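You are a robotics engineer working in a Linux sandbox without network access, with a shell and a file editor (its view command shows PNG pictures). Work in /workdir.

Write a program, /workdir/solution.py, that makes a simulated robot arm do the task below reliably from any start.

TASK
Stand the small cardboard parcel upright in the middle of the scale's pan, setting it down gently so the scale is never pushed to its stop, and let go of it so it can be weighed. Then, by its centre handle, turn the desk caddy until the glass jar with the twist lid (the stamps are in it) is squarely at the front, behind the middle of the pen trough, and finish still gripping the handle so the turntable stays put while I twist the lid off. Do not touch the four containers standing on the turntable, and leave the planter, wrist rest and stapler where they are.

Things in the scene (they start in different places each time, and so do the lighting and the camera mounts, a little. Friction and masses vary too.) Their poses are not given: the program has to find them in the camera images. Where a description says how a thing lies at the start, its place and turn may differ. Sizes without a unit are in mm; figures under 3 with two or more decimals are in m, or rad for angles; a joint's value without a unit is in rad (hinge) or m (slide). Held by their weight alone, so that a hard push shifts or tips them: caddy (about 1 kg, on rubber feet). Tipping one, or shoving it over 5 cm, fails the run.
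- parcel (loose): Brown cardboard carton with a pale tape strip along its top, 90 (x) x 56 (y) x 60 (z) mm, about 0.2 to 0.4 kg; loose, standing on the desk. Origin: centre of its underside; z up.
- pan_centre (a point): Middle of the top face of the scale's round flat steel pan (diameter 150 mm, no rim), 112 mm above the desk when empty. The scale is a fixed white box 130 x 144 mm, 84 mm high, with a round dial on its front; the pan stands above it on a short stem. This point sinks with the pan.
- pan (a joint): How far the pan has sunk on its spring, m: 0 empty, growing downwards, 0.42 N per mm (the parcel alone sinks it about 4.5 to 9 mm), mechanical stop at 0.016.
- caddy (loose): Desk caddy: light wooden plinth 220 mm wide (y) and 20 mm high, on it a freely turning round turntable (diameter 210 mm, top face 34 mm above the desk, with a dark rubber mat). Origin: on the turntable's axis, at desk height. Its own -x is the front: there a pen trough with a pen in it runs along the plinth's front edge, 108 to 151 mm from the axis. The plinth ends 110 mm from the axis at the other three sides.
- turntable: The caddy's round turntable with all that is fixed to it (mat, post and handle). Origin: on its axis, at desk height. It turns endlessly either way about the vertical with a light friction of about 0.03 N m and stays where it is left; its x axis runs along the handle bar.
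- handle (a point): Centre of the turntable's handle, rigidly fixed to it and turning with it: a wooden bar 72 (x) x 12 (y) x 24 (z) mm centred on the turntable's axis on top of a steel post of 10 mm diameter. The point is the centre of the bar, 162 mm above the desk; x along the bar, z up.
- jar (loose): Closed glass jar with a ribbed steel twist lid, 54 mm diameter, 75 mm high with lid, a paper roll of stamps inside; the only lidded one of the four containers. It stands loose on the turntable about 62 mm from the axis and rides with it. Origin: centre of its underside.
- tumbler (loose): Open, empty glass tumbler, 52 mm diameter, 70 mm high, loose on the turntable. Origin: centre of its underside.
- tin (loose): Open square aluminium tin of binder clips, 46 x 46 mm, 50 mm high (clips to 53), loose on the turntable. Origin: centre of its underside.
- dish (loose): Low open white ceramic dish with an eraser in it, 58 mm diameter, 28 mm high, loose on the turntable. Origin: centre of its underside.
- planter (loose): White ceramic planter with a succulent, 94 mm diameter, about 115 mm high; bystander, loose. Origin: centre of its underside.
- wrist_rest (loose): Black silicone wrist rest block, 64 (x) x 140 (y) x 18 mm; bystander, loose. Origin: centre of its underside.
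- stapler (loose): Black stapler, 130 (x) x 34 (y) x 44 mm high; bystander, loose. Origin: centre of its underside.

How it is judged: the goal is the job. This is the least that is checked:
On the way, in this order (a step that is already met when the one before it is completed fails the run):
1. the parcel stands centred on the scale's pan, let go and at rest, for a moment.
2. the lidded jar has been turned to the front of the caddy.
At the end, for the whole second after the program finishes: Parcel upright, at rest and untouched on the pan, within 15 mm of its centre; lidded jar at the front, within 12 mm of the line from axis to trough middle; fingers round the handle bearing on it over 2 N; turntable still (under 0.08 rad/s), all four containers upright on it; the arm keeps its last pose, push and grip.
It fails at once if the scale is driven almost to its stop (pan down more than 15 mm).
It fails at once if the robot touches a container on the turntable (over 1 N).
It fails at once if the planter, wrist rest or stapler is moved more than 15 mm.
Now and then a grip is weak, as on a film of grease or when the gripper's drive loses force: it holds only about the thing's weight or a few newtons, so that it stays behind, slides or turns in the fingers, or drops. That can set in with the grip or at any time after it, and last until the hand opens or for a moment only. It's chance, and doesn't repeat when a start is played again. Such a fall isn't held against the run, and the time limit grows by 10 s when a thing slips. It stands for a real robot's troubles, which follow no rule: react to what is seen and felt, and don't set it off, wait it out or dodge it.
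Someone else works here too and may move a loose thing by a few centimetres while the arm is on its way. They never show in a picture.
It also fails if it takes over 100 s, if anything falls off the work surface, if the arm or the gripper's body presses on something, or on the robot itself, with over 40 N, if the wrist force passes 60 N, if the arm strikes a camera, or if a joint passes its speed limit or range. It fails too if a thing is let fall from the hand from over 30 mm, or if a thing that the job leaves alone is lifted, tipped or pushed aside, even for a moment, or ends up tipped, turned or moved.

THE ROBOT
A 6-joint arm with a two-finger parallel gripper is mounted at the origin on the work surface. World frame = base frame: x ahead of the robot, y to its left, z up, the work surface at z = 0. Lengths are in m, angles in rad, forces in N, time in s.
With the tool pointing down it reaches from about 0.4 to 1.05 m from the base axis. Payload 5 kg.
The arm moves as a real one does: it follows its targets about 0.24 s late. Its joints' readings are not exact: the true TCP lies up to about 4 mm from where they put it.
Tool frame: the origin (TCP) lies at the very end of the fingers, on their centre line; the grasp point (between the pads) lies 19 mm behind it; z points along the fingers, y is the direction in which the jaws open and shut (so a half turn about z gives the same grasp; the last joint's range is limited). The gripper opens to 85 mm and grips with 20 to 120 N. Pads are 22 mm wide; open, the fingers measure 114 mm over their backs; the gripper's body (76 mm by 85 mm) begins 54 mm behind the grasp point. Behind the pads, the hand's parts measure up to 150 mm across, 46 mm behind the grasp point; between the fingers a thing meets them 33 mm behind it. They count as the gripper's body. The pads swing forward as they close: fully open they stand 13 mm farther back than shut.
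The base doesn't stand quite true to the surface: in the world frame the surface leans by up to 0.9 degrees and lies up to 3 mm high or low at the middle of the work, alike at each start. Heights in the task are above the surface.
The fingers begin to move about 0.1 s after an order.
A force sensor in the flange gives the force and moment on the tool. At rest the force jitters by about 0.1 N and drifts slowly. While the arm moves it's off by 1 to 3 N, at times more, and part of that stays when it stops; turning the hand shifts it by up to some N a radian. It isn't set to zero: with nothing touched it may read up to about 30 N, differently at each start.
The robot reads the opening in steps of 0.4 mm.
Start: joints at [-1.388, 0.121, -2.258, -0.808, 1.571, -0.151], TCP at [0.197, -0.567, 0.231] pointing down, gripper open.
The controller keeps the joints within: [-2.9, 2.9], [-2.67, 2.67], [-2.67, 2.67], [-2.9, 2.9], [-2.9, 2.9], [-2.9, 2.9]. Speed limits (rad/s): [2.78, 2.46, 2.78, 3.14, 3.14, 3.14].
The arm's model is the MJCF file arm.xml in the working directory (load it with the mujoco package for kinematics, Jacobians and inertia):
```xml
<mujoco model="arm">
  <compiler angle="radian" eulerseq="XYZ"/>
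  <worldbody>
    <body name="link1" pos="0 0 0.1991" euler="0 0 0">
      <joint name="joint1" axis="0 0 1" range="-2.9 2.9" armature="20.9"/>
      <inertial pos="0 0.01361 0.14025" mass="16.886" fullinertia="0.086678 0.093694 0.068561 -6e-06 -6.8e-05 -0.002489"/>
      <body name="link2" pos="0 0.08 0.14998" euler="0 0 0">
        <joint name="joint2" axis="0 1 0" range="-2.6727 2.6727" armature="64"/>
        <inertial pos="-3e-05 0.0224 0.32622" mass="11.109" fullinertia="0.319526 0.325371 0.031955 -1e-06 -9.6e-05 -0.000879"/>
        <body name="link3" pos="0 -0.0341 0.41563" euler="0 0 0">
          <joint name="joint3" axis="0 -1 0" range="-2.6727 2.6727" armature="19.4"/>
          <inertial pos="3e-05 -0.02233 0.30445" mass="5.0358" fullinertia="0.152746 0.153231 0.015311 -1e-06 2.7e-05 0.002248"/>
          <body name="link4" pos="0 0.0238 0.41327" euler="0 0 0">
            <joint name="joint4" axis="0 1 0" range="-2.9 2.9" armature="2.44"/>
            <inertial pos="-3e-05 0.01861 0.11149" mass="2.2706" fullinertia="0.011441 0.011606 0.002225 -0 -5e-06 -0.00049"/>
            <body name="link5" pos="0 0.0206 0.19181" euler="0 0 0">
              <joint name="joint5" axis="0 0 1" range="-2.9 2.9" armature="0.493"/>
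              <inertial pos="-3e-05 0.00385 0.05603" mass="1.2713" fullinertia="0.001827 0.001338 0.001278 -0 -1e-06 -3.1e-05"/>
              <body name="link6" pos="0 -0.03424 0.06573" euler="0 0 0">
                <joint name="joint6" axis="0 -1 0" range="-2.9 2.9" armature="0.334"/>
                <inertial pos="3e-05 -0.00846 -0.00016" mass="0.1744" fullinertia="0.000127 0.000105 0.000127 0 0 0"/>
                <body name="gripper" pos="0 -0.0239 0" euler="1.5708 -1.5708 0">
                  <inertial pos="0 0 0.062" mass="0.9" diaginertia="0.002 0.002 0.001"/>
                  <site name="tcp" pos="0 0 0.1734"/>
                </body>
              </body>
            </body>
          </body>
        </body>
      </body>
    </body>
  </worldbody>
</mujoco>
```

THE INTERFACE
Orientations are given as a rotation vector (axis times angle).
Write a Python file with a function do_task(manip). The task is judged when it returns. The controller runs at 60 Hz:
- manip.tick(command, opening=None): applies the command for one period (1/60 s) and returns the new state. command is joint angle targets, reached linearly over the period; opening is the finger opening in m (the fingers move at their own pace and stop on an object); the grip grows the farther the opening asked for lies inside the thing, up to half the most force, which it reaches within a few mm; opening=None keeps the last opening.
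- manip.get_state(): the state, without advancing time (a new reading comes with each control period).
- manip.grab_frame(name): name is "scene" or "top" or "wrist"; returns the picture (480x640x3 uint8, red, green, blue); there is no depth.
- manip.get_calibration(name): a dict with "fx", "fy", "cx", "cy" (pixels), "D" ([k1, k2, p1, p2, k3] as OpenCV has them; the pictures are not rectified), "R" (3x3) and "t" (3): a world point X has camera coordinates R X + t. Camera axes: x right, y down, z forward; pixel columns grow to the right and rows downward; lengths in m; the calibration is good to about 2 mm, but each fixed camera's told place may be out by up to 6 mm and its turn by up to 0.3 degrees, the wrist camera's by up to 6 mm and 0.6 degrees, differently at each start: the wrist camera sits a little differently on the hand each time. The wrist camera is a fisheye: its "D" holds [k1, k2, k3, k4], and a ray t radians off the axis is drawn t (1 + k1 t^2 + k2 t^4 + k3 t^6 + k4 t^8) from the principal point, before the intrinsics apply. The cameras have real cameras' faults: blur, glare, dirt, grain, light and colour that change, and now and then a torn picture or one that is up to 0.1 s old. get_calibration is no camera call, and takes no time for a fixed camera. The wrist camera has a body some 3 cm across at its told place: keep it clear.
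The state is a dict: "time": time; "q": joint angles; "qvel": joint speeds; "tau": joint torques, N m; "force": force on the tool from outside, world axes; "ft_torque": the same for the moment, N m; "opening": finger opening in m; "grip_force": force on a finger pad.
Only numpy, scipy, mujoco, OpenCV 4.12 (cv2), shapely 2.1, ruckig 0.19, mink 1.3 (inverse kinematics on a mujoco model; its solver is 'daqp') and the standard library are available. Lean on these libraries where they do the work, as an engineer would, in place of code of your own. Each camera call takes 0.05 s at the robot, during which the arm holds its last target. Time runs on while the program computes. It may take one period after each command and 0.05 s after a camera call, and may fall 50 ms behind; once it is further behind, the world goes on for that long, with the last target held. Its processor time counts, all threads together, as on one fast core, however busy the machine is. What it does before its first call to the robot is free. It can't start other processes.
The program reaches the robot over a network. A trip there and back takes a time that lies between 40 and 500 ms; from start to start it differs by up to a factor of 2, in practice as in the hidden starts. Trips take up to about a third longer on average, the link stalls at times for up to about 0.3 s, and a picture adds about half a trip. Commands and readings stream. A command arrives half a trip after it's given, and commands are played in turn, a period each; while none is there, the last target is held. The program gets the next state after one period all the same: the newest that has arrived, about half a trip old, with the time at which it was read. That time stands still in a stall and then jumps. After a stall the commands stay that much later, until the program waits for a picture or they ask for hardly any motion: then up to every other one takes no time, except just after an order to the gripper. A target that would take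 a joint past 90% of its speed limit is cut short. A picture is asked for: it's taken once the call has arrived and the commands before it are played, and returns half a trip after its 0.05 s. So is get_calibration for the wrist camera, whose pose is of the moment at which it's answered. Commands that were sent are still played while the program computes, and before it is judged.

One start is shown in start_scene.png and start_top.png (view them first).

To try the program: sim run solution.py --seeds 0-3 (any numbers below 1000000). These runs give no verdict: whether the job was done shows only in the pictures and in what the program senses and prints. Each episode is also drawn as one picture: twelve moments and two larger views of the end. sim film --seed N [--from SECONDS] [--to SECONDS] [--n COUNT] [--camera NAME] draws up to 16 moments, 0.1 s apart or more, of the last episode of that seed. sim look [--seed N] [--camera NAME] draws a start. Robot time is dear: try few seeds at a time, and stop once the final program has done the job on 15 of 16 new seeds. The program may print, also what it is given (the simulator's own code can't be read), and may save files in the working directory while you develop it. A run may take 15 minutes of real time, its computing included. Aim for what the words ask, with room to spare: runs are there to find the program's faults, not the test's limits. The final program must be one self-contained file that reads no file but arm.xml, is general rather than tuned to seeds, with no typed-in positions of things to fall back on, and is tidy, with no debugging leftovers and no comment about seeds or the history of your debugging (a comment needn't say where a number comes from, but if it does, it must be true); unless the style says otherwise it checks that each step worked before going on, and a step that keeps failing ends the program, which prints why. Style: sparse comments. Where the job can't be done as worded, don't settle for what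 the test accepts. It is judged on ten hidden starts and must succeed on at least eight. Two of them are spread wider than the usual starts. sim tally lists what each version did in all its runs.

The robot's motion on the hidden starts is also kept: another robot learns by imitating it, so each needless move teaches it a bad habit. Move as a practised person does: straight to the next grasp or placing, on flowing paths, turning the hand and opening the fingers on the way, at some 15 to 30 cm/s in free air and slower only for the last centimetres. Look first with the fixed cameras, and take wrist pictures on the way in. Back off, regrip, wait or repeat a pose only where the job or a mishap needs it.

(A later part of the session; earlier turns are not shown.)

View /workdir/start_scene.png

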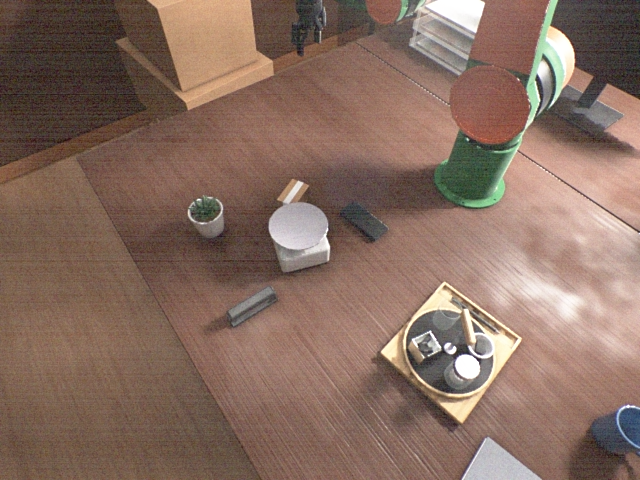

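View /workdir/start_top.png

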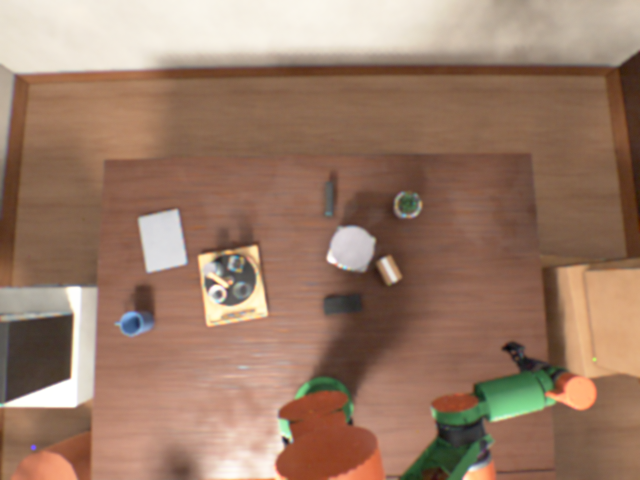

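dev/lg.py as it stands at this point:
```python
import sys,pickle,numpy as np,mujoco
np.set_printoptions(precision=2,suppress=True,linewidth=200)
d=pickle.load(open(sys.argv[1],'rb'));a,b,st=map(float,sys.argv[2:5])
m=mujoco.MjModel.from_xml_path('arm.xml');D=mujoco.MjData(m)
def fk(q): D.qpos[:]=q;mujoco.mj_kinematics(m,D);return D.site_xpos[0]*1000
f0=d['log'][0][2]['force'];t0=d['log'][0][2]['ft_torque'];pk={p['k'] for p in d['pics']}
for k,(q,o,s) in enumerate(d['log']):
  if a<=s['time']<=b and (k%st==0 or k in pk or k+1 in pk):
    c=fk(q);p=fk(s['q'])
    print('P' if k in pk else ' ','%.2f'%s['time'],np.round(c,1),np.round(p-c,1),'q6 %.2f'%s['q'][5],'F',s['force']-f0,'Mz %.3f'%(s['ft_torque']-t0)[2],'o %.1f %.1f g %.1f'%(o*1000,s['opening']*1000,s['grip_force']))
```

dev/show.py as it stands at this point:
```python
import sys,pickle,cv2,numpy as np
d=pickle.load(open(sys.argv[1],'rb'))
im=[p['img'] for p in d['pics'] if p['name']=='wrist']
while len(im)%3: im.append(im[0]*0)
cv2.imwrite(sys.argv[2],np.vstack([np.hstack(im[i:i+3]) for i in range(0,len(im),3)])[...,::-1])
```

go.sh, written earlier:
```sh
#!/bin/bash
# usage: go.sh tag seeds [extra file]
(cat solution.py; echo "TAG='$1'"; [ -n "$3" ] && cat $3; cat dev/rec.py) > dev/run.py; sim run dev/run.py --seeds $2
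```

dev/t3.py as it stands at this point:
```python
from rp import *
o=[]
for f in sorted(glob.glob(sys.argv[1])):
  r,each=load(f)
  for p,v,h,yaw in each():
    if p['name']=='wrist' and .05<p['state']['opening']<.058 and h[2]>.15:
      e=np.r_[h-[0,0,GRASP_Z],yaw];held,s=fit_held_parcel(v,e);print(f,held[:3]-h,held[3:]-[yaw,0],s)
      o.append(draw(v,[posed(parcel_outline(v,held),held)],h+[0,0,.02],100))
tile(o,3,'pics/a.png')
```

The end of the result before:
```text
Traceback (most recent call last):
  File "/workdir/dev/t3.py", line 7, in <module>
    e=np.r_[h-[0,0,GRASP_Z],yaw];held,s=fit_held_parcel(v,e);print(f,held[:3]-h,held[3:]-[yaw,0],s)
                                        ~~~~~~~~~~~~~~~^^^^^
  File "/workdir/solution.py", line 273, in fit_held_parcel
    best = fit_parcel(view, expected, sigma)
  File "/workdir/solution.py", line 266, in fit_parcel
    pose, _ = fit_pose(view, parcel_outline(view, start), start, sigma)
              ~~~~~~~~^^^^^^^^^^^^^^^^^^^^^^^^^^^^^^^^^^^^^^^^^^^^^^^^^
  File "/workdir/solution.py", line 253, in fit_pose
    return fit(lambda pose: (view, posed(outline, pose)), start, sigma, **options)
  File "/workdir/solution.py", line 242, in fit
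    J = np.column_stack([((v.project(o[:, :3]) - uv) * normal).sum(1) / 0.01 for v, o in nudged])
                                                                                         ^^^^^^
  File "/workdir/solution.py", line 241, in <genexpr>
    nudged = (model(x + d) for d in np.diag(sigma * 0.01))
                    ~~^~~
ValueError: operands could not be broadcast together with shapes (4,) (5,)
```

```bash
cd /workdir; sed -i 's/e=np.r_\[h-\[0,0,GRASP_Z\],yaw\]/e=np.r_[h-[0,0,GRASP_Z+.004],yaw,0]/' dev/t3.py; python dev/t3.py 'data/[ac][_o]*' && dev/go.sh b 3-8
```

```text
data/a_1799218548194.pkl [-0.003   0.0029 -0.0263] [0.0002 0.0024] 0.9292929292929293
data/a_1799218549530.pkl [-0.0009  0.     -0.0241] [-0.0005  0.0091] 0.97
data/a_1799218626294.pkl [ 0.0011  0.0015 -0.0272] [-0.0018  0.02  ] 0.9411764705882353
data/col_1799217940668.pkl [ 0.0017 -0.0029 -0.0306] [-0.0085 -0.0125] 0.7037037037037037
data/col_1799217942296.pkl [-0.0037 -0.0106 -0.0316] [-0.0103  0.0099] 0.847457627118644
seed 3: ran (23.43 s, 0.72 s of it while the program computed)
  peaks (forces smoothed over 0.04 s; joint_speed as a share of its limit): {'wrist_N': 42.48, 'joint_speed': 0.36}; upsets: ['parcel was moved 25 mm at 2.5 s']
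  printed:
    mount [ 0.0014 -0.0003 -0.0002 -0.0002 -0.0004 -0.0009] 0.98125
    survey [ 0.476  -0.358   0.      1.3963] 0.752923373518319 [ 0.572 -0.102  0.     0.   ] 0.6190766334533692 [0.4737 0.2619 0.0005 0.0554] 0.7160655430385044 0.6023792966530015
    pans {'scene': (array([ 0.5756, -0.1057, -0.    , -0.    ]), 0.6083333333333333), 'top': (array([ 0.5723, -0.1141,  0.    ,  0.    ]), 0.725)}
    parcel [ 0.4604 -0.3415 -0.003   1.438 ] 0.7931034482758621
    the fingers did not close on the parcel
    relocate [(array([ 0.4644, -0.3375,  0.    ,  1.3963]), 0.7502106852915095), (array([ 0.538 , -0.08  ,  0.105 ,  1.5708]), 0.12707941011531496)]
    parcel [ 0.4623 -0.3408 -0.005   1.442 ] 0.9367816091954023
    held [ 0.0002  0.0011 -0.0229] [-0.      0.0057] 0.9292929292929293 pan [ 0.5719 -0.1087 -0.0062 -0.    ] 1.0
    sink 0.008 short -0.003524243127566235 14.5917
    sink 0.008 short -0.0009511053605126725 15.325
    check scene [-0.0003  0.0013] 0.9022988505747126
    caddy [0.4712 0.2604 0.0012 0.056 ] 0.9086538461538461 [0.4711 0.2589 0.0012 1.984 ] 0.8214285714285714 0.4909811367505451 0.6015051938273508 -0.04849885734152265 1.0
    grip 0.012985 14.652643203735352 turn 0.825712516450718 19.7667
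    shift [ 0.0015 -0.     -0.      0.0016] 0.9161290322580645
    jar 0.0 0.0
    end 0.0016059453576597882 0.010759000000000001 58.62657129764557
    done
    data/b_1799219002058.pkl
seed 4: ran (18.72 s, 0.58 s of it while the program computed)
  peaks (forces smoothed over 0.04 s; joint_speed as a share of its limit): {'wrist_N': 34.34, 'joint_speed': 0.41}
  printed:
    mount [ 0.0008 -0.0003 -0.0069  0.0006 -0.0003 -0.0015] 0.925
    survey [ 0.46   -0.286   0.      0.3491] 0.725707876271215 [ 0.556 -0.134  0.     0.   ] 0.6132548967997233 [ 0.5958  0.1805 -0.0001  5.9865] 0.6983496893019904 0.45813131634462056
    pans {'scene': (array([ 0.5578, -0.1389, -0.    , -0.    ]), 0.6666666666666666), 'top': (array([ 0.5543, -0.1409,  0.    ,  0.    ]), 0.8083333333333333)}
    parcel [ 0.4645 -0.2884 -0.0071  0.3394] 0.9597701149425287
    held [-0.0008 -0.0005 -0.0245] [-0.0002  0.0074] 0.92 pan [ 0.5587 -0.1405 -0.006  -0.    ] 0.8987341772151899
    sink 0.00754406148986798 short 0.0002362571210957759 9.5167
    check scene [-0.001  -0.0004] 0.9367816091954023
    caddy [ 0.5992  0.1799 -0.0008  5.9911] 0.9211822660098522 [ 0.5997  0.1787 -0.0008  0.0295] 0.75 0.41391758191149586 0.45813131634462056 -0.07655858273760519 1.0
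    grip 0.011872 11.917756050825119 turn -2.4266705393955803 13.7583
    shift [ 0.002   0.0001  0.0004 -0.0052] 0.927710843373494
    jar 0.006273149117722809 0.9722222222222222
    end -0.011484000451270404 0.010759000000000001 58.99448812007904
    done
    data/b_1799218986990.pkl
seed 5: ran (24.97 s, 0.81 s of it while the program computed)
  peaks (forces smoothed over 0.04 s; joint_speed as a share of its limit): {'wrist_N': 33.63, 'joint_speed': 0.34}
  printed:
    mount [-0.0018 -0.0012 -0.0058  0.0004  0.0013  0.0023] 0.8625
    survey [ 0.536  -0.298   0.      1.0472] 0.7416737983966696 [ 0.596 -0.102  0.     0.   ] 0.48480916023254395 [0.6069 0.1872 0.0012 6.1299] 0.7470180329822359 0.36434434354833056
    pans {'scene': (array([ 0.6058, -0.0816,  0.    ,  0.    ]), 0.3333333333333333), 'top': (array([ 0.5959, -0.1108,  0.    ,  0.    ]), 0.6333333333333333)}
    parcel [ 0.5359 -0.3032 -0.0025  1.1213] 0.9540229885057471
    the fingers did not close on the parcel
    relocate [(array([ 0.5399, -0.3032,  0.    ,  1.0472]), 0.6880374886523718), (array([ 0.62  , -0.148 ,  0.105 ,  1.0472]), 0.12464899334938788)]
    parcel [ 0.5404 -0.3059 -0.001   1.1221] 0.9597701149425287
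    held [-0.      0.0005 -0.0277] [ 0.0018 -0.0131] 0.94 pan [ 0.5963 -0.1108 -0.0056 -0.    ] 0.925
    sink 0.008 short -0.0012607478629186545 16.0417
    check scene [-0.0063 -0.0283] 0.9310344827586207
    check top [ 0.0046 -0.0014] 0.7162162162162162
    caddy [0.6032 0.1834 0.001  6.1277] 0.93 [0.6035 0.1824 0.001  1.6482] 0.875 0.07842949693396602 0.36434434354833056 0.09326197834923589 0.9166666666666666
    grip 0.012243 5.813219100236893 turn -0.7624603195666619 21.1083
    shift [ 0.0004  0.0004 -0.0006 -0.0052] 0.9207317073170732
    jar 0.006072524137656021 0.75
    end -0.011312887009506056 0.010759000000000001 58.72126758098602
    done
    data/b_1799219003138.pkl
seed 6: ran (19.82 s, 0.58 s of it while the program computed)
  peaks (forces smoothed over 0.04 s; joint_speed as a share of its limit): {'wrist_N': 22.57, 'joint_speed': 0.45}
  printed:
    mount [ 0.0018 -0.0021  0.0017  0.0008 -0.0009 -0.0019] 0.94375
    survey [ 0.48   -0.498   0.      0.5236] 0.645539612605654 [ 0.604 -0.134  0.     0.   ] 0.6207374254862468 [ 0.621   0.186   0.0003 -0.0762] 0.6492759341285342 0.5953320809266207
    pans {'scene': (array([ 0.6084, -0.1344, -0.    , -0.    ]), 0.725), 'top': (array([ 0.6013, -0.1411,  0.    ,  0.    ]), 0.6916666666666667)}
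    parcel [ 0.4774 -0.5031 -0.0071  0.5149] 0.8793103448275862
    held [-0.0001  0.0007 -0.0251] [-0.0045  0.0083] 0.9019607843137255 pan [ 0.6029 -0.1367 -0.005  -0.    ] 0.9487179487179487
    sink 0.007782169981404969 short 0.0013123700114562788 10.125
    check scene [0.0009 0.0012] 0.896551724137931
    caddy [ 0.6198  0.1862 -0.0003 -0.0863] 0.8592964824120602 [ 0.6196  0.1846 -0.0002  1.3741] 0.6875 0.6119561665060638 0.5853710046178736 0.018278668532070164 1.0
    grip 0.011872 16.400955766439438 turn 2.3610014669926054 14.8083
    shift [ 0.0004 -0.0003  0.     -0.0004] 0.9207317073170732
    jar 0.007927656613192724 1.0
    end -0.008322790220132603 0.010759000000000001 58.70603263378143
    done
    data/b_1799218989333.pkl
seed 7: ran (18.83 s, 0.62 s of it while the program computed)
  peaks (forces smoothed over 0.04 s; joint_speed as a share of its limit): {'wrist_N': 36.46, 'joint_speed': 0.41}
  printed:
    mount [ 0.0015  0.0016 -0.0006 -0.0001  0.0013  0.0003] 0.89375
    survey [ 0.528  -0.45    0.      1.9199] 0.7371840312563139 [ 0.548 -0.174  0.     0.   ] 0.6416562716166179 [0.5715 0.1661 0.0004 6.0905] 0.6840133666992188 0.6708083591788949
    pans {'scene': (array([ 0.5506, -0.1728, -0.    , -0.    ]), 0.6916666666666667), 'top': (array([ 0.5523, -0.1797,  0.    ,  0.    ]), 0.7)}
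    parcel [ 0.5291 -0.4575 -0.0063  1.8455] 0.9482758620689655
    held [-0.0004  0.0025 -0.0242] [-0.0012  0.01  ] 0.9285714285714286 pan [ 0.5516 -0.1765 -0.0074 -0.    ] 1.0
    sink 0.007516612025840061 short -0.0015297745441331936 9.35
    check scene [-0.0009  0.0014] 0.8333333333333334
    caddy [ 0.5721  0.1638 -0.      6.0945] 0.9425837320574163 [ 0.573   0.1622 -0.      2.3587] 0.7946428571428571 0.5912053782110116 0.6651849765223633 0.020964134775873333 0.8333333333333334
    grip 0.012243 6.592704355716705 turn 2.493052584330205 13.8583
    shift [ 0.0017 -0.0006 -0.0015  0.0044] 0.8764705882352941
    jar 0.02901386722719934 0.7222222222222222
    end -0.024640612185919508 0.010759000000000001 58.93916845321655
    done
    data/b_1799219048375.pkl
seed 8: ran (19.21 s, 0.72 s of it while the program computed)
  peaks (forces smoothed over 0.04 s; joint_speed as a share of its limit): {'wrist_N': 33.42, 'joint_speed': 0.41}; upsets: ['parcel was moved 16 mm at 3.2 s']
  printed:
    mount [ 0.0034  0.0025 -0.0013  0.0006  0.0019  0.002 ] 0.90625
    survey [ 0.512  -0.422   0.      2.9671] 0.6606874794795595 [ 0.572 -0.178  0.     0.   ] 0.7283750851949056 [0.5766 0.2846 0.0004 0.1988] 0.7263706752232143 0.662778250134183
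    pans {'scene': (array([ 0.5757, -0.1784, -0.    , -0.    ]), 0.7583333333333333), 'top': (array([ 0.5697, -0.183 ,  0.    ,  0.    ]), 0.7)}
    parcel [ 0.5184 -0.4159 -0.0044 -0.0786] 1.0
    held [-0.0034  0.0006 -0.0249] [-0.0035  0.0116] 0.8367346938775511 pan [ 0.5689 -0.1795 -0.0057 -0.    ] 0.9487179487179487
    sink 0.0055 short -0.0007419930144088368 9.325
    check scene [-0.0019 -0.001 ] 0.9712643678160919
    caddy [0.5725 0.2843 0.0003 0.1978] 0.8663366336633663 [0.5722 0.2836 0.0003 1.3092] 0.9285714285714286 0.6888442974400212 0.4399491794554828 -0.01574281279044598 1.0
    grip 0.012985 9.663386642932892 turn -2.317403826986281 14.375
    shift [-0.0007  0.0003  0.0003 -0.0003] 0.9320987654320988
    jar 0.008026305708336068 1.0
    end -0.008340544699932284 0.010759000000000001 59.55278277397156
    done
    data/b_1799219055555.pkl
seed 3 drawn, picture: /workdir/pics/film_32_3.png
seed 4 drawn, picture: /workdir/pics/film_32_4.png
seed 5 drawn, picture: /workdir/pics/film_32_5.png
seed 6 drawn, picture: /workdir/pics/film_32_6.png
seed 7 drawn, picture: /workdir/pics/film_32_7.png
seed 8 drawn, picture: /workdir/pics/film_32_8.png
6 run
```

```bash
cd /workdir; python dev/lg.py data/b_1799219002058.pkl 4.6 7.2 3;echo; python dev/lg.py data/b_1799219048375.pkl 4.9 6.8 3; echo;  python dev/lg.py data/b_1799219048375.pkl 12.4 19 8; python dev/show.py data/b_1799219003138.pkl pics/a.png
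```

View /workdir/pics/a.png

```text
  4.63 [ 460.4 -341.5   17.2] [ 4.4 -4.5 41.9] q6 0.92 F [-0.7   0.14 -0.01] Mz 0.003 o 85.0 85.0 g 0.0
  4.67 [ 460.4 -341.5   17. ] [ 3.  -3.  34.6] q6 0.91 F [ 0.98 -0.64 -0.2 ] Mz -0.002 o 85.0 85.0 g 0.0
  4.70 [ 460.4 -341.5   17. ] [ 2. -2. 30.] q6 0.91 F [ 1.22 -0.5   0.75] Mz -0.004 o 85.0 85.0 g 0.0
  4.75 [ 460.4 -341.5   17. ] [ 0.2 -0.2 21.6] q6 0.91 F [ 0.97 -0.5  -1.17] Mz 0.005 o 85.0 85.0 g 0.0
  4.83 [ 460.4 -341.5   17. ] [-1.5  1.5 11.5] q6 0.91 F [ 0.2   0.34 -1.39] Mz -0.012 o 55.4 85.0 g 0.0
  4.86 [ 460.4 -341.5   17. ] [-1.9  1.9  8.2] q6 0.91 F [ 0.58  0.03 -1.73] Mz -0.004 o 55.4 85.0 g 0.0
  4.91 [ 460.4 -341.5   17. ] [-2.   2.   4.6] q6 0.91 F [ 0.07  0.21 -1.63] Mz 0.009 o 55.4 85.0 g 0.0
  4.99 [ 460.4 -341.5   17. ] [-1.3  1.3  2. ] q6 0.91 F [-0.18 -0.83 -1.28] Mz 0.008 o 55.4 85.0 g 0.0
  5.04 [ 460.4 -341.5   17. ] [-0.6  0.6  1.9] q6 0.91 F [ 0.78 -0.81 -1.11] Mz -0.000 o 55.4 85.0 g 0.0
  5.09 [ 460.4 -341.5   17. ] [ 0.  -0.   2.4] q6 0.91 F [ 0.89 -1.3  -0.46] Mz -0.002 o 55.4 79.4 g 0.0
  5.14 [ 460.4 -341.5   17. ] [ 0.5 -0.5  3. ] q6 0.91 F [ 0.84 -0.83 -0.39] Mz 0.037 o 55.4 72.7 g 0.0
  5.19 [ 460.4 -341.5   17. ] [ 0.8 -0.8  3.3] q6 0.91 F [ 0.77 -0.6  -0.47] Mz -0.001 o 55.4 65.7 g 0.0
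  5.23 [ 460.4 -341.5   17. ] [ 0.9 -1.   3.3] q6 0.91 F [ 0.2  -0.2  -0.58] Mz 0.006 o 85.0 59.7 g 0.0
  5.28 [ 460.4 -341.5   17.2] [ 0.9 -1.   3. ] q6 0.91 F [ 0.17  3.9  16.72] Mz 0.006 o 85.0 56.0 g 11.4
  5.33 [ 460.4 -341.5   18.2] [ 1.1 -1.1  2. ] q6 0.91 F [-8.61  8.11 28.13] Mz -0.008 o 85.0 55.7 g 17.1
  5.38 [ 460.4 -341.5   21.2] [ 1.2 -1.2 -1.1] q6 0.91 F [-9.83  7.64 31.81] Mz 0.115 o 85.0 55.7 g 17.6
  5.44 [ 460.4 -341.5   26.4] [ 1.2 -1.3 -6.4] q6 0.91 F [-15.56  12.83  41.57] Mz -0.039 o 85.0 55.7 g 18.9
  5.48 [ 460.4 -341.5   33.9] [  1.2  -1.3 -13.9] q6 0.91 F [-7.61  3.51 24.61] Mz 0.158 o 85.0 55.7 g 17.2
  5.53 [ 460.4 -341.5   43.7] [  1.2  -1.2 -23.8] q6 0.91 F [ 0.35 -0.16 -1.04] Mz 0.022 o 85.0 58.2 g 0.0
  5.58 [ 460.4 -341.5   55.6] [  0.9  -0.9 -36.2] q6 0.91 F [ 0.96 -0.65 -0.46] Mz 0.017 o 85.0 66.4 g 0.0
  5.64 [ 460.4 -341.5   69.1] [  0.7  -0.6 -50. ] q6 0.91 F [ 0.94 -0.88 -0.86] Mz 0.010 o 85.0 74.6 g 0.0
  5.69 [ 460.4 -341.5   83.1] [  0.4  -0.5 -63.8] q6 0.91 F [ 0.74 -0.64 -0.84] Mz 0.005 o 85.0 80.9 g 0.0
  5.73 [ 460.4 -341.5   97.1] [  0.2  -0.2 -76.8] q6 0.91 F [ 0.75 -0.86 -0.34] Mz 0.030 o 85.0 84.6 g 0.0
  5.78 [ 460.4 -341.5  111.1] [ -0.2   0.3 -88.8] q6 0.91 F [ 1.46 -1.35 -1.51] Mz 0.016 o 85.0 85.0 g 0.0
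  5.83 [ 460.4 -341.5  125.1] [ -0.8   0.8 -97.5] q6 0.91 F [ 0.72 -0.96 -2.12] Mz -0.008 o 85.0 85.0 g 0.0
  5.88 [ 460.4 -341.5  139.1] [  -1.1    1.1 -104.6] q6 0.91 F [-0.79  0.98 -1.89] Mz 0.006 o 85.0 85.0 g 0.0
  5.93 [ 460.4 -341.5  153.1] [  -1.     1.1 -109.4] q6 0.91 F [ 0.57  0.59 -0.9 ] Mz -0.002 o 85.0 85.0 g 0.0
  5.97 [ 460.4 -341.5  167.1] [  -0.8    0.8 -114.3] q6 0.91 F [ 1.12  0.54 -1.54] Mz -0.004 o 85.0 85.0 g 0.0
  6.03 [ 460.4 -341.5  180.8] [  -0.3    0.3 -115.6] q6 0.91 F [-0.58 -1.14 -1.94] Mz -0.013 o 85.0 85.0 g 0.0
  6.08 [ 460.4 -341.5  193.2] [   0.3   -0.3 -114.5] q6 0.91 F [ 0.78 -1.54 -0.9 ] Mz 0.011 o 85.0 85.0 g 0.0
  6.14 [ 460.4 -341.5  203.3] [   1.1   -1.1 -105.8] q6 0.91 F [ 0.37 -2.54 -0.65] Mz 0.015 o 85.0 85.0 g 0.0
  6.18 [ 460.4 -341.5  211. ] [   1.4   -1.4 -101.8] q6 0.91 F [ 1.5  -2.33 -0.55] Mz 0.004 o 85.0 85.0 g 0.0
  6.23 [ 460.4 -341.5  216.4] [  1.7  -1.6 -93. ] q6 0.91 F [-1.05 -1.16 -0.13] Mz 0.009 o 85.0 85.0 g 0.0
  6.28 [ 460.4 -341.5  219.2] [  1.3  -1.4 -82.3] q6 0.91 F [ 0.31  0.17 -0.38] Mz 0.013 o 85.0 85.0 g 0.0
  6.32 [ 460.4 -341.5  220. ] [  1.1  -1.1 -74.1] q6 0.91 F [-0.46 -0.17 -1.53] Mz 0.015 o 85.0 85.0 g 0.0
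  6.35 [ 460.4 -341.5  220. ] [  1.   -1.  -65.1] q6 0.91 F [ 0.09  1.22 -1.76] Mz 0.004 o 85.0 85.0 g 0.0
  6.43 [ 460.4 -341.5  220. ] [  1.2  -1.3 -43.1] q6 0.91 F [ 1.17 -1.05 -1.43] Mz 0.014 o 85.0 85.0 g 0.0
  6.49 [ 460.4 -341.5  220. ] [  1.6  -1.6 -29.1] q6 0.91 F [ 0.42 -1.17 -0.07] Mz 0.016 o 85.0 85.0 g 0.0
  6.53 [ 460.4 -341.5  220. ] [  1.9  -1.9 -20.5] q6 0.91 F [-0.59 -0.6   0.2 ] Mz 0.012 o 85.0 85.0 g 0.0
  6.59 [ 460.4 -341.5  220. ] [  2.   -2.  -10.9] q6 0.91 F [ 1.   -0.45  1.63] Mz 0.011 o 85.0 85.0 g 0.0
  6.64 [ 460.4 -341.5  220. ] [ 1.9 -1.9 -5.3] q6 0.91 F [0.88 0.17 0.58] Mz -0.005 o 85.0 85.0 g 0.0
  6.67 [ 460.4 -341.5  220. ] [ 1.7 -1.7 -2.9] q6 0.91 F [ 0.55 -0.17  0.43] Mz 0.015 o 85.0 85.0 g 0.0

  4.92 [ 529.1 -457.5   13.7] [-1.1  1.8 10.1] q6 0.45 F [-0.5  -1.19 -0.4 ] Mz 0.018 o 55.4 85.0 g 0.0
  4.97 [ 529.1 -457.5   13.7] [-1.1  1.6  5.9] q6 0.45 F [0.46 0.09 0.32] Mz 0.024 o 55.4 85.0 g 0.0
  5.03 [ 529.1 -457.5   13.7] [-0.8  1.3  4. ] q6 0.45 F [0.24 0.07 0.34] Mz 0.017 o 55.4 85.0 g 0.0
  5.04 [ 529.1 -457.5   13.7] [-0.7  1.1  3.6] q6 0.45 F [0.3  0.1  0.05] Mz 0.027 o 55.4 85.0 g 0.0
  5.11 [ 529.1 -457.5   13.7] [-0.1  0.4  3. ] q6 0.45 F [ 0.3  -0.05  0.1 ] Mz 0.022 o 55.4 84.6 g 0.0
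  5.18 [ 529.1 -457.5   13.7] [ 0.4 -0.3  3.4] q6 0.45 F [ 0.33 -0.52  0.12] Mz 0.017 o 55.4 74.9 g 0.0
  5.23 [ 529.1 -457.5   13.7] [ 0.7 -0.6  3.6] q6 0.45 F [-0.06 -0.13  0.4 ] Mz 0.017 o 55.4 68.3 g 0.0
  5.28 [ 529.1 -457.5   13.7] [ 0.8 -0.8  3.5] q6 0.45 F [-0.33 -0.29  0.36] Mz 0.013 o 55.4 60.8 g 0.0
  5.33 [ 529.1 -457.5   13.7] [ 0.8 -0.9  3.3] q6 0.45 F [8.14 3.27 6.79] Mz 0.027 o 55.4 56.0 g 3.2
  5.37 [ 529.1 -457.5   13.8] [ 1.  -1.   3.2] q6 0.45 F [-7.87  8.29 24.65] Mz 0.012 o 55.4 55.7 g 16.8
  5.43 [ 529.1 -457.5   14.8] [ 1.2 -1.3  2.1] q6 0.45 F [-7.98  9.3  27.68] Mz 0.019 o 55.4 55.7 g 17.6
  5.48 [ 529.1 -457.5   17.8] [ 1.2 -1.4 -0.9] q6 0.45 F [-7.39  8.77 26.27] Mz -0.002 o 55.4 55.7 g 17.5
  5.53 [ 529.1 -457.5   23.1] [ 1.3 -1.4 -6.1] q6 0.45 F [-7.3   8.73 25.85] Mz 0.007 o 55.4 55.7 g 17.4
  5.58 [ 529.1 -457.5   30.6] [  1.3  -1.4 -13.6] q6 0.45 F [-7.23  8.46 25.23] Mz 0.019 o 44.0 55.7 g 17.4
  5.62 [ 529.1 -457.5   40.3] [  1.3  -1.4 -23.4] q6 0.45 F [-6.71  7.93 24.93] Mz 0.033 o 44.0 55.7 g 17.4
  5.67 [ 529.1 -457.5   52.3] [  1.3  -1.4 -35.3] q6 0.45 F [-6.77  8.1  24.8 ] Mz 0.050 o 44.0 55.7 g 17.4
  5.72 [ 529.1 -457.5   65.8] [  1.3  -1.4 -48.8] q6 0.45 F [-4.52  5.46 17.39] Mz 0.030 o 44.0 55.7 g 17.0
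  5.75 [ 529.1 -457.5   79.8] [  1.2  -1.4 -62.7] q6 0.45 F [ 1.14 -1.19  6.58] Mz 0.051 o 44.0 55.7 g 17.3
  5.83 [ 529.1 -457.3   93.8] [  0.6  -0.9 -75.8] q6 0.45 F [-0.47 -0.43 -4.39] Mz 0.028 o 44.0 55.7 g 18.3
  5.88 [ 529.2 -456.1  107.7] [  0.1  -1.5 -87.9] q6 0.45 F [ 0.33  0.26 -4.2 ] Mz 0.019 o 44.0 54.9 g 63.9
  5.92 [ 529.4 -453.   121.2] [ -0.6  -4.1 -98.3] q6 0.45 F [-0.45 -0.17 -5.56] Mz 0.021 o 44.0 54.9 g 63.9
  5.97 [ 529.8 -447.3  133.8] [  -1.4   -9.3 -104.7] q6 0.45 F [-0.58 -0.88 -5.74] Mz 0.020 o 44.0 54.9 g 63.9
  6.03 [ 530.3 -438.8  144.6] [  -2.1  -17.7 -105.3] q6 0.45 F [ 0.12 -0.08 -4.67] Mz 0.015 o 44.0 54.9 g 63.9
  6.07 [ 531.1 -427.7  152.8] [  -2.6  -29.  -104.4] q6 0.45 F [-0.24  0.51 -5.63] Mz 0.017 o 44.0 54.9 g 63.9
  6.13 [ 531.9 -415.   158.1] [ -2.9 -42.4 -93. ] q6 0.45 F [-0.43 -0.44 -4.17] Mz 0.012 o 44.0 54.9 g 63.9
  6.17 [ 532.8 -401.4  160.9] [ -3.5 -56.3 -84.4] q6 0.45 F [ 0.05  0.31 -4.26] Mz 0.023 o 44.0 54.9 g 63.9
  6.22 [ 533.7 -387.5  161.9] [ -4.1 -70.  -71.5] q6 0.46 F [-1.24 -0.35 -3.19] Mz 0.035 o 44.0 54.9 g 63.9
  6.28 [ 534.7 -373.5  162. ] [ -4.5 -82.4 -57.7] q6 0.46 F [-0.73 -0.34 -1.7 ] Mz 0.014 o 44.0 54.9 g 63.9
  6.33 [ 535.6 -359.5  162. ] [ -4.8 -92.2 -42.3] q6 0.46 F [-0.31 -1.54 -2.56] Mz 0.044 o 44.0 54.9 g 63.9
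  6.38 [ 536.5 -345.6  162. ] [  -5.1 -101.5  -32.2] q6 0.47 F [ 0.08 -1.43 -2.94] Mz -0.003 o 44.0 54.9 g 63.9
  6.42 [ 537.5 -331.6  162. ] [  -5.1 -107.9  -21.5] q6 0.48 F [ 0.35 -0.74 -1.86] Mz 0.024 o 44.0 54.9 g 63.9
  6.48 [ 538.4 -317.6  162. ] [  -4.9 -110.6  -11.6] q6 0.49 F [-0.6  -0.53 -0.85] Mz 0.013 o 44.0 54.9 g 64.0
  6.53 [ 539.3 -303.7  162. ] [  -5.2 -115.3   -6.3] q6 0.50 F [-0.11 -0.62 -2.38] Mz 0.031 o 44.0 54.9 g 64.0
  6.58 [ 540.3 -289.7  162. ] [  -5.2 -117.1   -2. ] q6 0.51 F [-0.06 -1.34 -2.23] Mz 0.022 o 44.0 54.9 g 64.0
  6.63 [ 541.2 -275.7  162. ] [  -5.4 -115.8    0.6] q6 0.53 F [ 2.08 -1.28 -0.58] Mz 0.008 o 44.0 54.9 g 64.0
  6.68 [ 542.1 -261.7  162. ] [  -5.8 -116.1    1.4] q6 0.55 F [ 0.58 -0.21 -3.14] Mz 0.030 o 44.0 54.9 g 64.0
  6.72 [ 543.1 -247.8  162. ] [  -6.2 -118.6    1.6] q6 0.56 F [-1.33 -1.8  -4.11] Mz 0.001 o 44.0 54.9 g 64.0
  6.76 [ 544.  -233.8  162. ] [  -6.6 -123.3    1.7] q6 0.57 F [ 0.3  -2.53 -3.56] Mz 0.018 o 44.0 54.9 g 64.0
  6.80 [ 544.9 -219.9  162. ] [  -6.9 -125.7    1.8] q6 0.59 F [-0.47 -2.06 -2.46] Mz 0.014 o 44.0 54.9 g 64.0

P 12.56 [571.5 166.1 200. ] [ 0.1 -0.5  0.4] q6 0.92 F [-0.61  0.4   0.03] Mz -0.020 o 85.0 85.0 g 0.0
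  12.66 [571.6 165.9 197.1] [ 0.  -0.1  3.2] q6 0.92 F [-0.55  0.77  0.04] Mz -0.004 o 30.0 85.0 g 0.0
  12.80 [572.1 164.7 180.2] [-0.6  1.3 19.8] q6 0.92 F [-0.34  0.78  0.24] Mz -0.000 o 30.0 85.0 g 0.0
  12.97 [572.7 163.1 159.5] [-0.3  3.  40.4] q6 0.92 F [-0.85  1.09  0.55] Mz -0.021 o 30.0 68.3 g 0.0
  13.09 [572.9 162.4 149.5] [ 1.7  4.  45.9] q6 0.92 F [-0.89  0.67  2.14] Mz -0.030 o 30.0 49.7 g 0.0
  13.23 [573.  162.2 147. ] [ 0.3  3.  29.6] q6 0.91 F [-1.38  1.38 -0.16] Mz -0.015 o 30.0 30.4 g 0.0
  13.36 [573.  162.2 147. ] [-0.9  1.8 13.1] q6 0.91 F [-0.32  0.05 -0.46] Mz 0.014 o 30.0 30.1 g 0.0
  13.50 [573.  162.2 147. ] [-1.1  0.7  2.8] q6 0.91 F [-0.53  0.75 -0.25] Mz -0.018 o 11.4 30.1 g 0.0
  13.62 [573.  162.2 147. ] [-0.2  0.4  1.7] q6 0.91 F [-0.48  0.75  0.02] Mz -0.006 o 11.4 30.1 g 0.0
  13.76 [573.  162.2 147. ] [0.8 0.3 2.7] q6 0.91 F [-0.61  0.13 -0.06] Mz -0.006 o 11.4 26.3 g 0.0
  13.90 [573.  162.2 147. ] [ 0.9 -0.   2.4] q6 0.91 F [-7.48  1.   18.02] Mz 0.025 o 11.4 11.9 g 15.8
  14.03 [573.  162.2 147. ] [ 1.1 -0.   2.4] q6 0.91 F [-17.33  -0.46  26.85] Mz -0.045 o 11.4 11.9 g 17.1
  14.16 [573.  162.2 147. ] [ 1.1 -0.   2.3] q6 0.91 F [-17.65  -0.82  26.23] Mz -0.022 o 11.4 11.9 g 17.0
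  14.29 [573.  162.2 147. ] [ 1.1 -0.   2.4] q6 0.90 F [-17.73  -0.89  25.65] Mz -0.049 o 11.4 11.9 g 16.9
  14.43 [573.  162.2 147. ] [ 1.2 -0.   2.4] q6 0.88 F [-17.48  -0.54  25.  ] Mz -0.058 o 11.4 11.9 g 16.9
  14.56 [573.  162.2 147. ] [1.2 0.  2.4] q6 0.83 F [-16.53   0.17  23.24] Mz -0.036 o 11.4 11.9 g 16.7
  14.69 [573.  162.2 147. ] [1.2 0.  2.4] q6 0.74 F [-15.53   0.56  23.45] Mz -0.045 o 11.4 11.9 g 16.6
  14.79 [573.  162.2 147. ] [1.2 0.1 2.4] q6 0.65 F [-15.03   1.69  22.41] Mz -0.070 o 11.4 11.9 g 16.4
  14.95 [573.  162.2 147. ] [1.2 0.1 2.4] q6 0.47 F [-12.63   1.81  21.4 ] Mz -0.050 o 11.4 11.9 g 16.3
  15.08 [573.  162.2 147. ] [1.2 0.2 2.4] q6 0.31 F [-11.09   2.64  20.51] Mz -0.032 o 11.4 11.9 g 16.2
  15.22 [573.  162.2 147. ] [1.2 0.3 2.4] q6 0.14 F [-10.98   3.98  19.15] Mz -0.021 o 11.4 11.9 g 16.3
  15.35 [573.  162.2 147. ] [1.2 0.3 2.4] q6 -0.03 F [-12.82   3.88  19.62] Mz -0.003 o 11.4 11.9 g 16.5
  15.48 [573.  162.2 147. ] [1.2 0.4 2.4] q6 -0.20 F [-13.51   5.71  19.73] Mz 0.030 o 11.4 11.9 g 16.7
  15.62 [573.  162.2 147. ] [1.1 0.4 2.4] q6 -0.37 F [-14.7    4.55  18.82] Mz 0.052 o 11.4 11.9 g 16.7
  15.77 [573.  162.2 147. ] [1.1 0.5 2.4] q6 -0.55 F [-15.52   5.54  21.21] Mz 0.067 o 11.4 11.9 g 17.0
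  15.90 [573.  162.2 147. ] [1.1 0.6 2.4] q6 -0.72 F [-18.68   6.92  20.65] Mz 0.102 o 11.4 11.9 g 17.1
  16.03 [573.  162.2 147. ] [1.1 0.6 2.3] q6 -0.89 F [-22.46   6.35  22.92] Mz 0.133 o 11.4 11.9 g 17.4
  16.16 [573.  162.2 147. ] [1.1 0.6 2.3] q6 -1.05 F [-20.94   5.23  21.46] Mz 0.171 o 11.4 11.9 g 17.2
  16.29 [573.  162.2 147. ] [1.1 0.6 2.3] q6 -1.22 F [-23.13   5.51  22.29] Mz 0.202 o 11.4 11.9 g 17.6
  16.43 [573.  162.2 147. ] [1.  0.7 2.3] q6 -1.36 F [-21.96   2.96  22.04] Mz 0.249 o 11.4 11.9 g 17.3
  16.52 [573.  162.2 147. ] [1.  0.6 2.3] q6 -1.44 F [-21.94   3.81  23.05] Mz 0.238 o 9.0 11.9 g 17.4
  16.69 [573.  162.2 147. ] [1.  0.6 2.3] q6 -1.53 F [-23.89   3.84  23.31] Mz 0.259 o 9.0 11.9 g 17.5
  16.83 [573.  162.2 147. ] [1.1 0.7 2.4] q6 -1.57 F [-23.82   2.64  29.71] Mz 0.254 o 9.0 10.8 g 58.9
  16.85 [573.  162.2 147. ] [1.1 0.7 2.3] q6 -1.57 F [-23.97   2.08  29.76] Mz 0.252 o 9.0 10.8 g 58.9
P 17.18 [573.  162.2 147. ] [1.1 0.7 2.4] q6 -1.58 F [-24.59   2.22  29.85] Mz 0.218 o 9.0 10.8 g 58.9
  17.28 [573.  162.2 147. ] [1.1 0.7 2.3] q6 -1.59 F [-24.43   2.02  29.7 ] Mz 0.254 o 9.0 10.8 g 58.9
```

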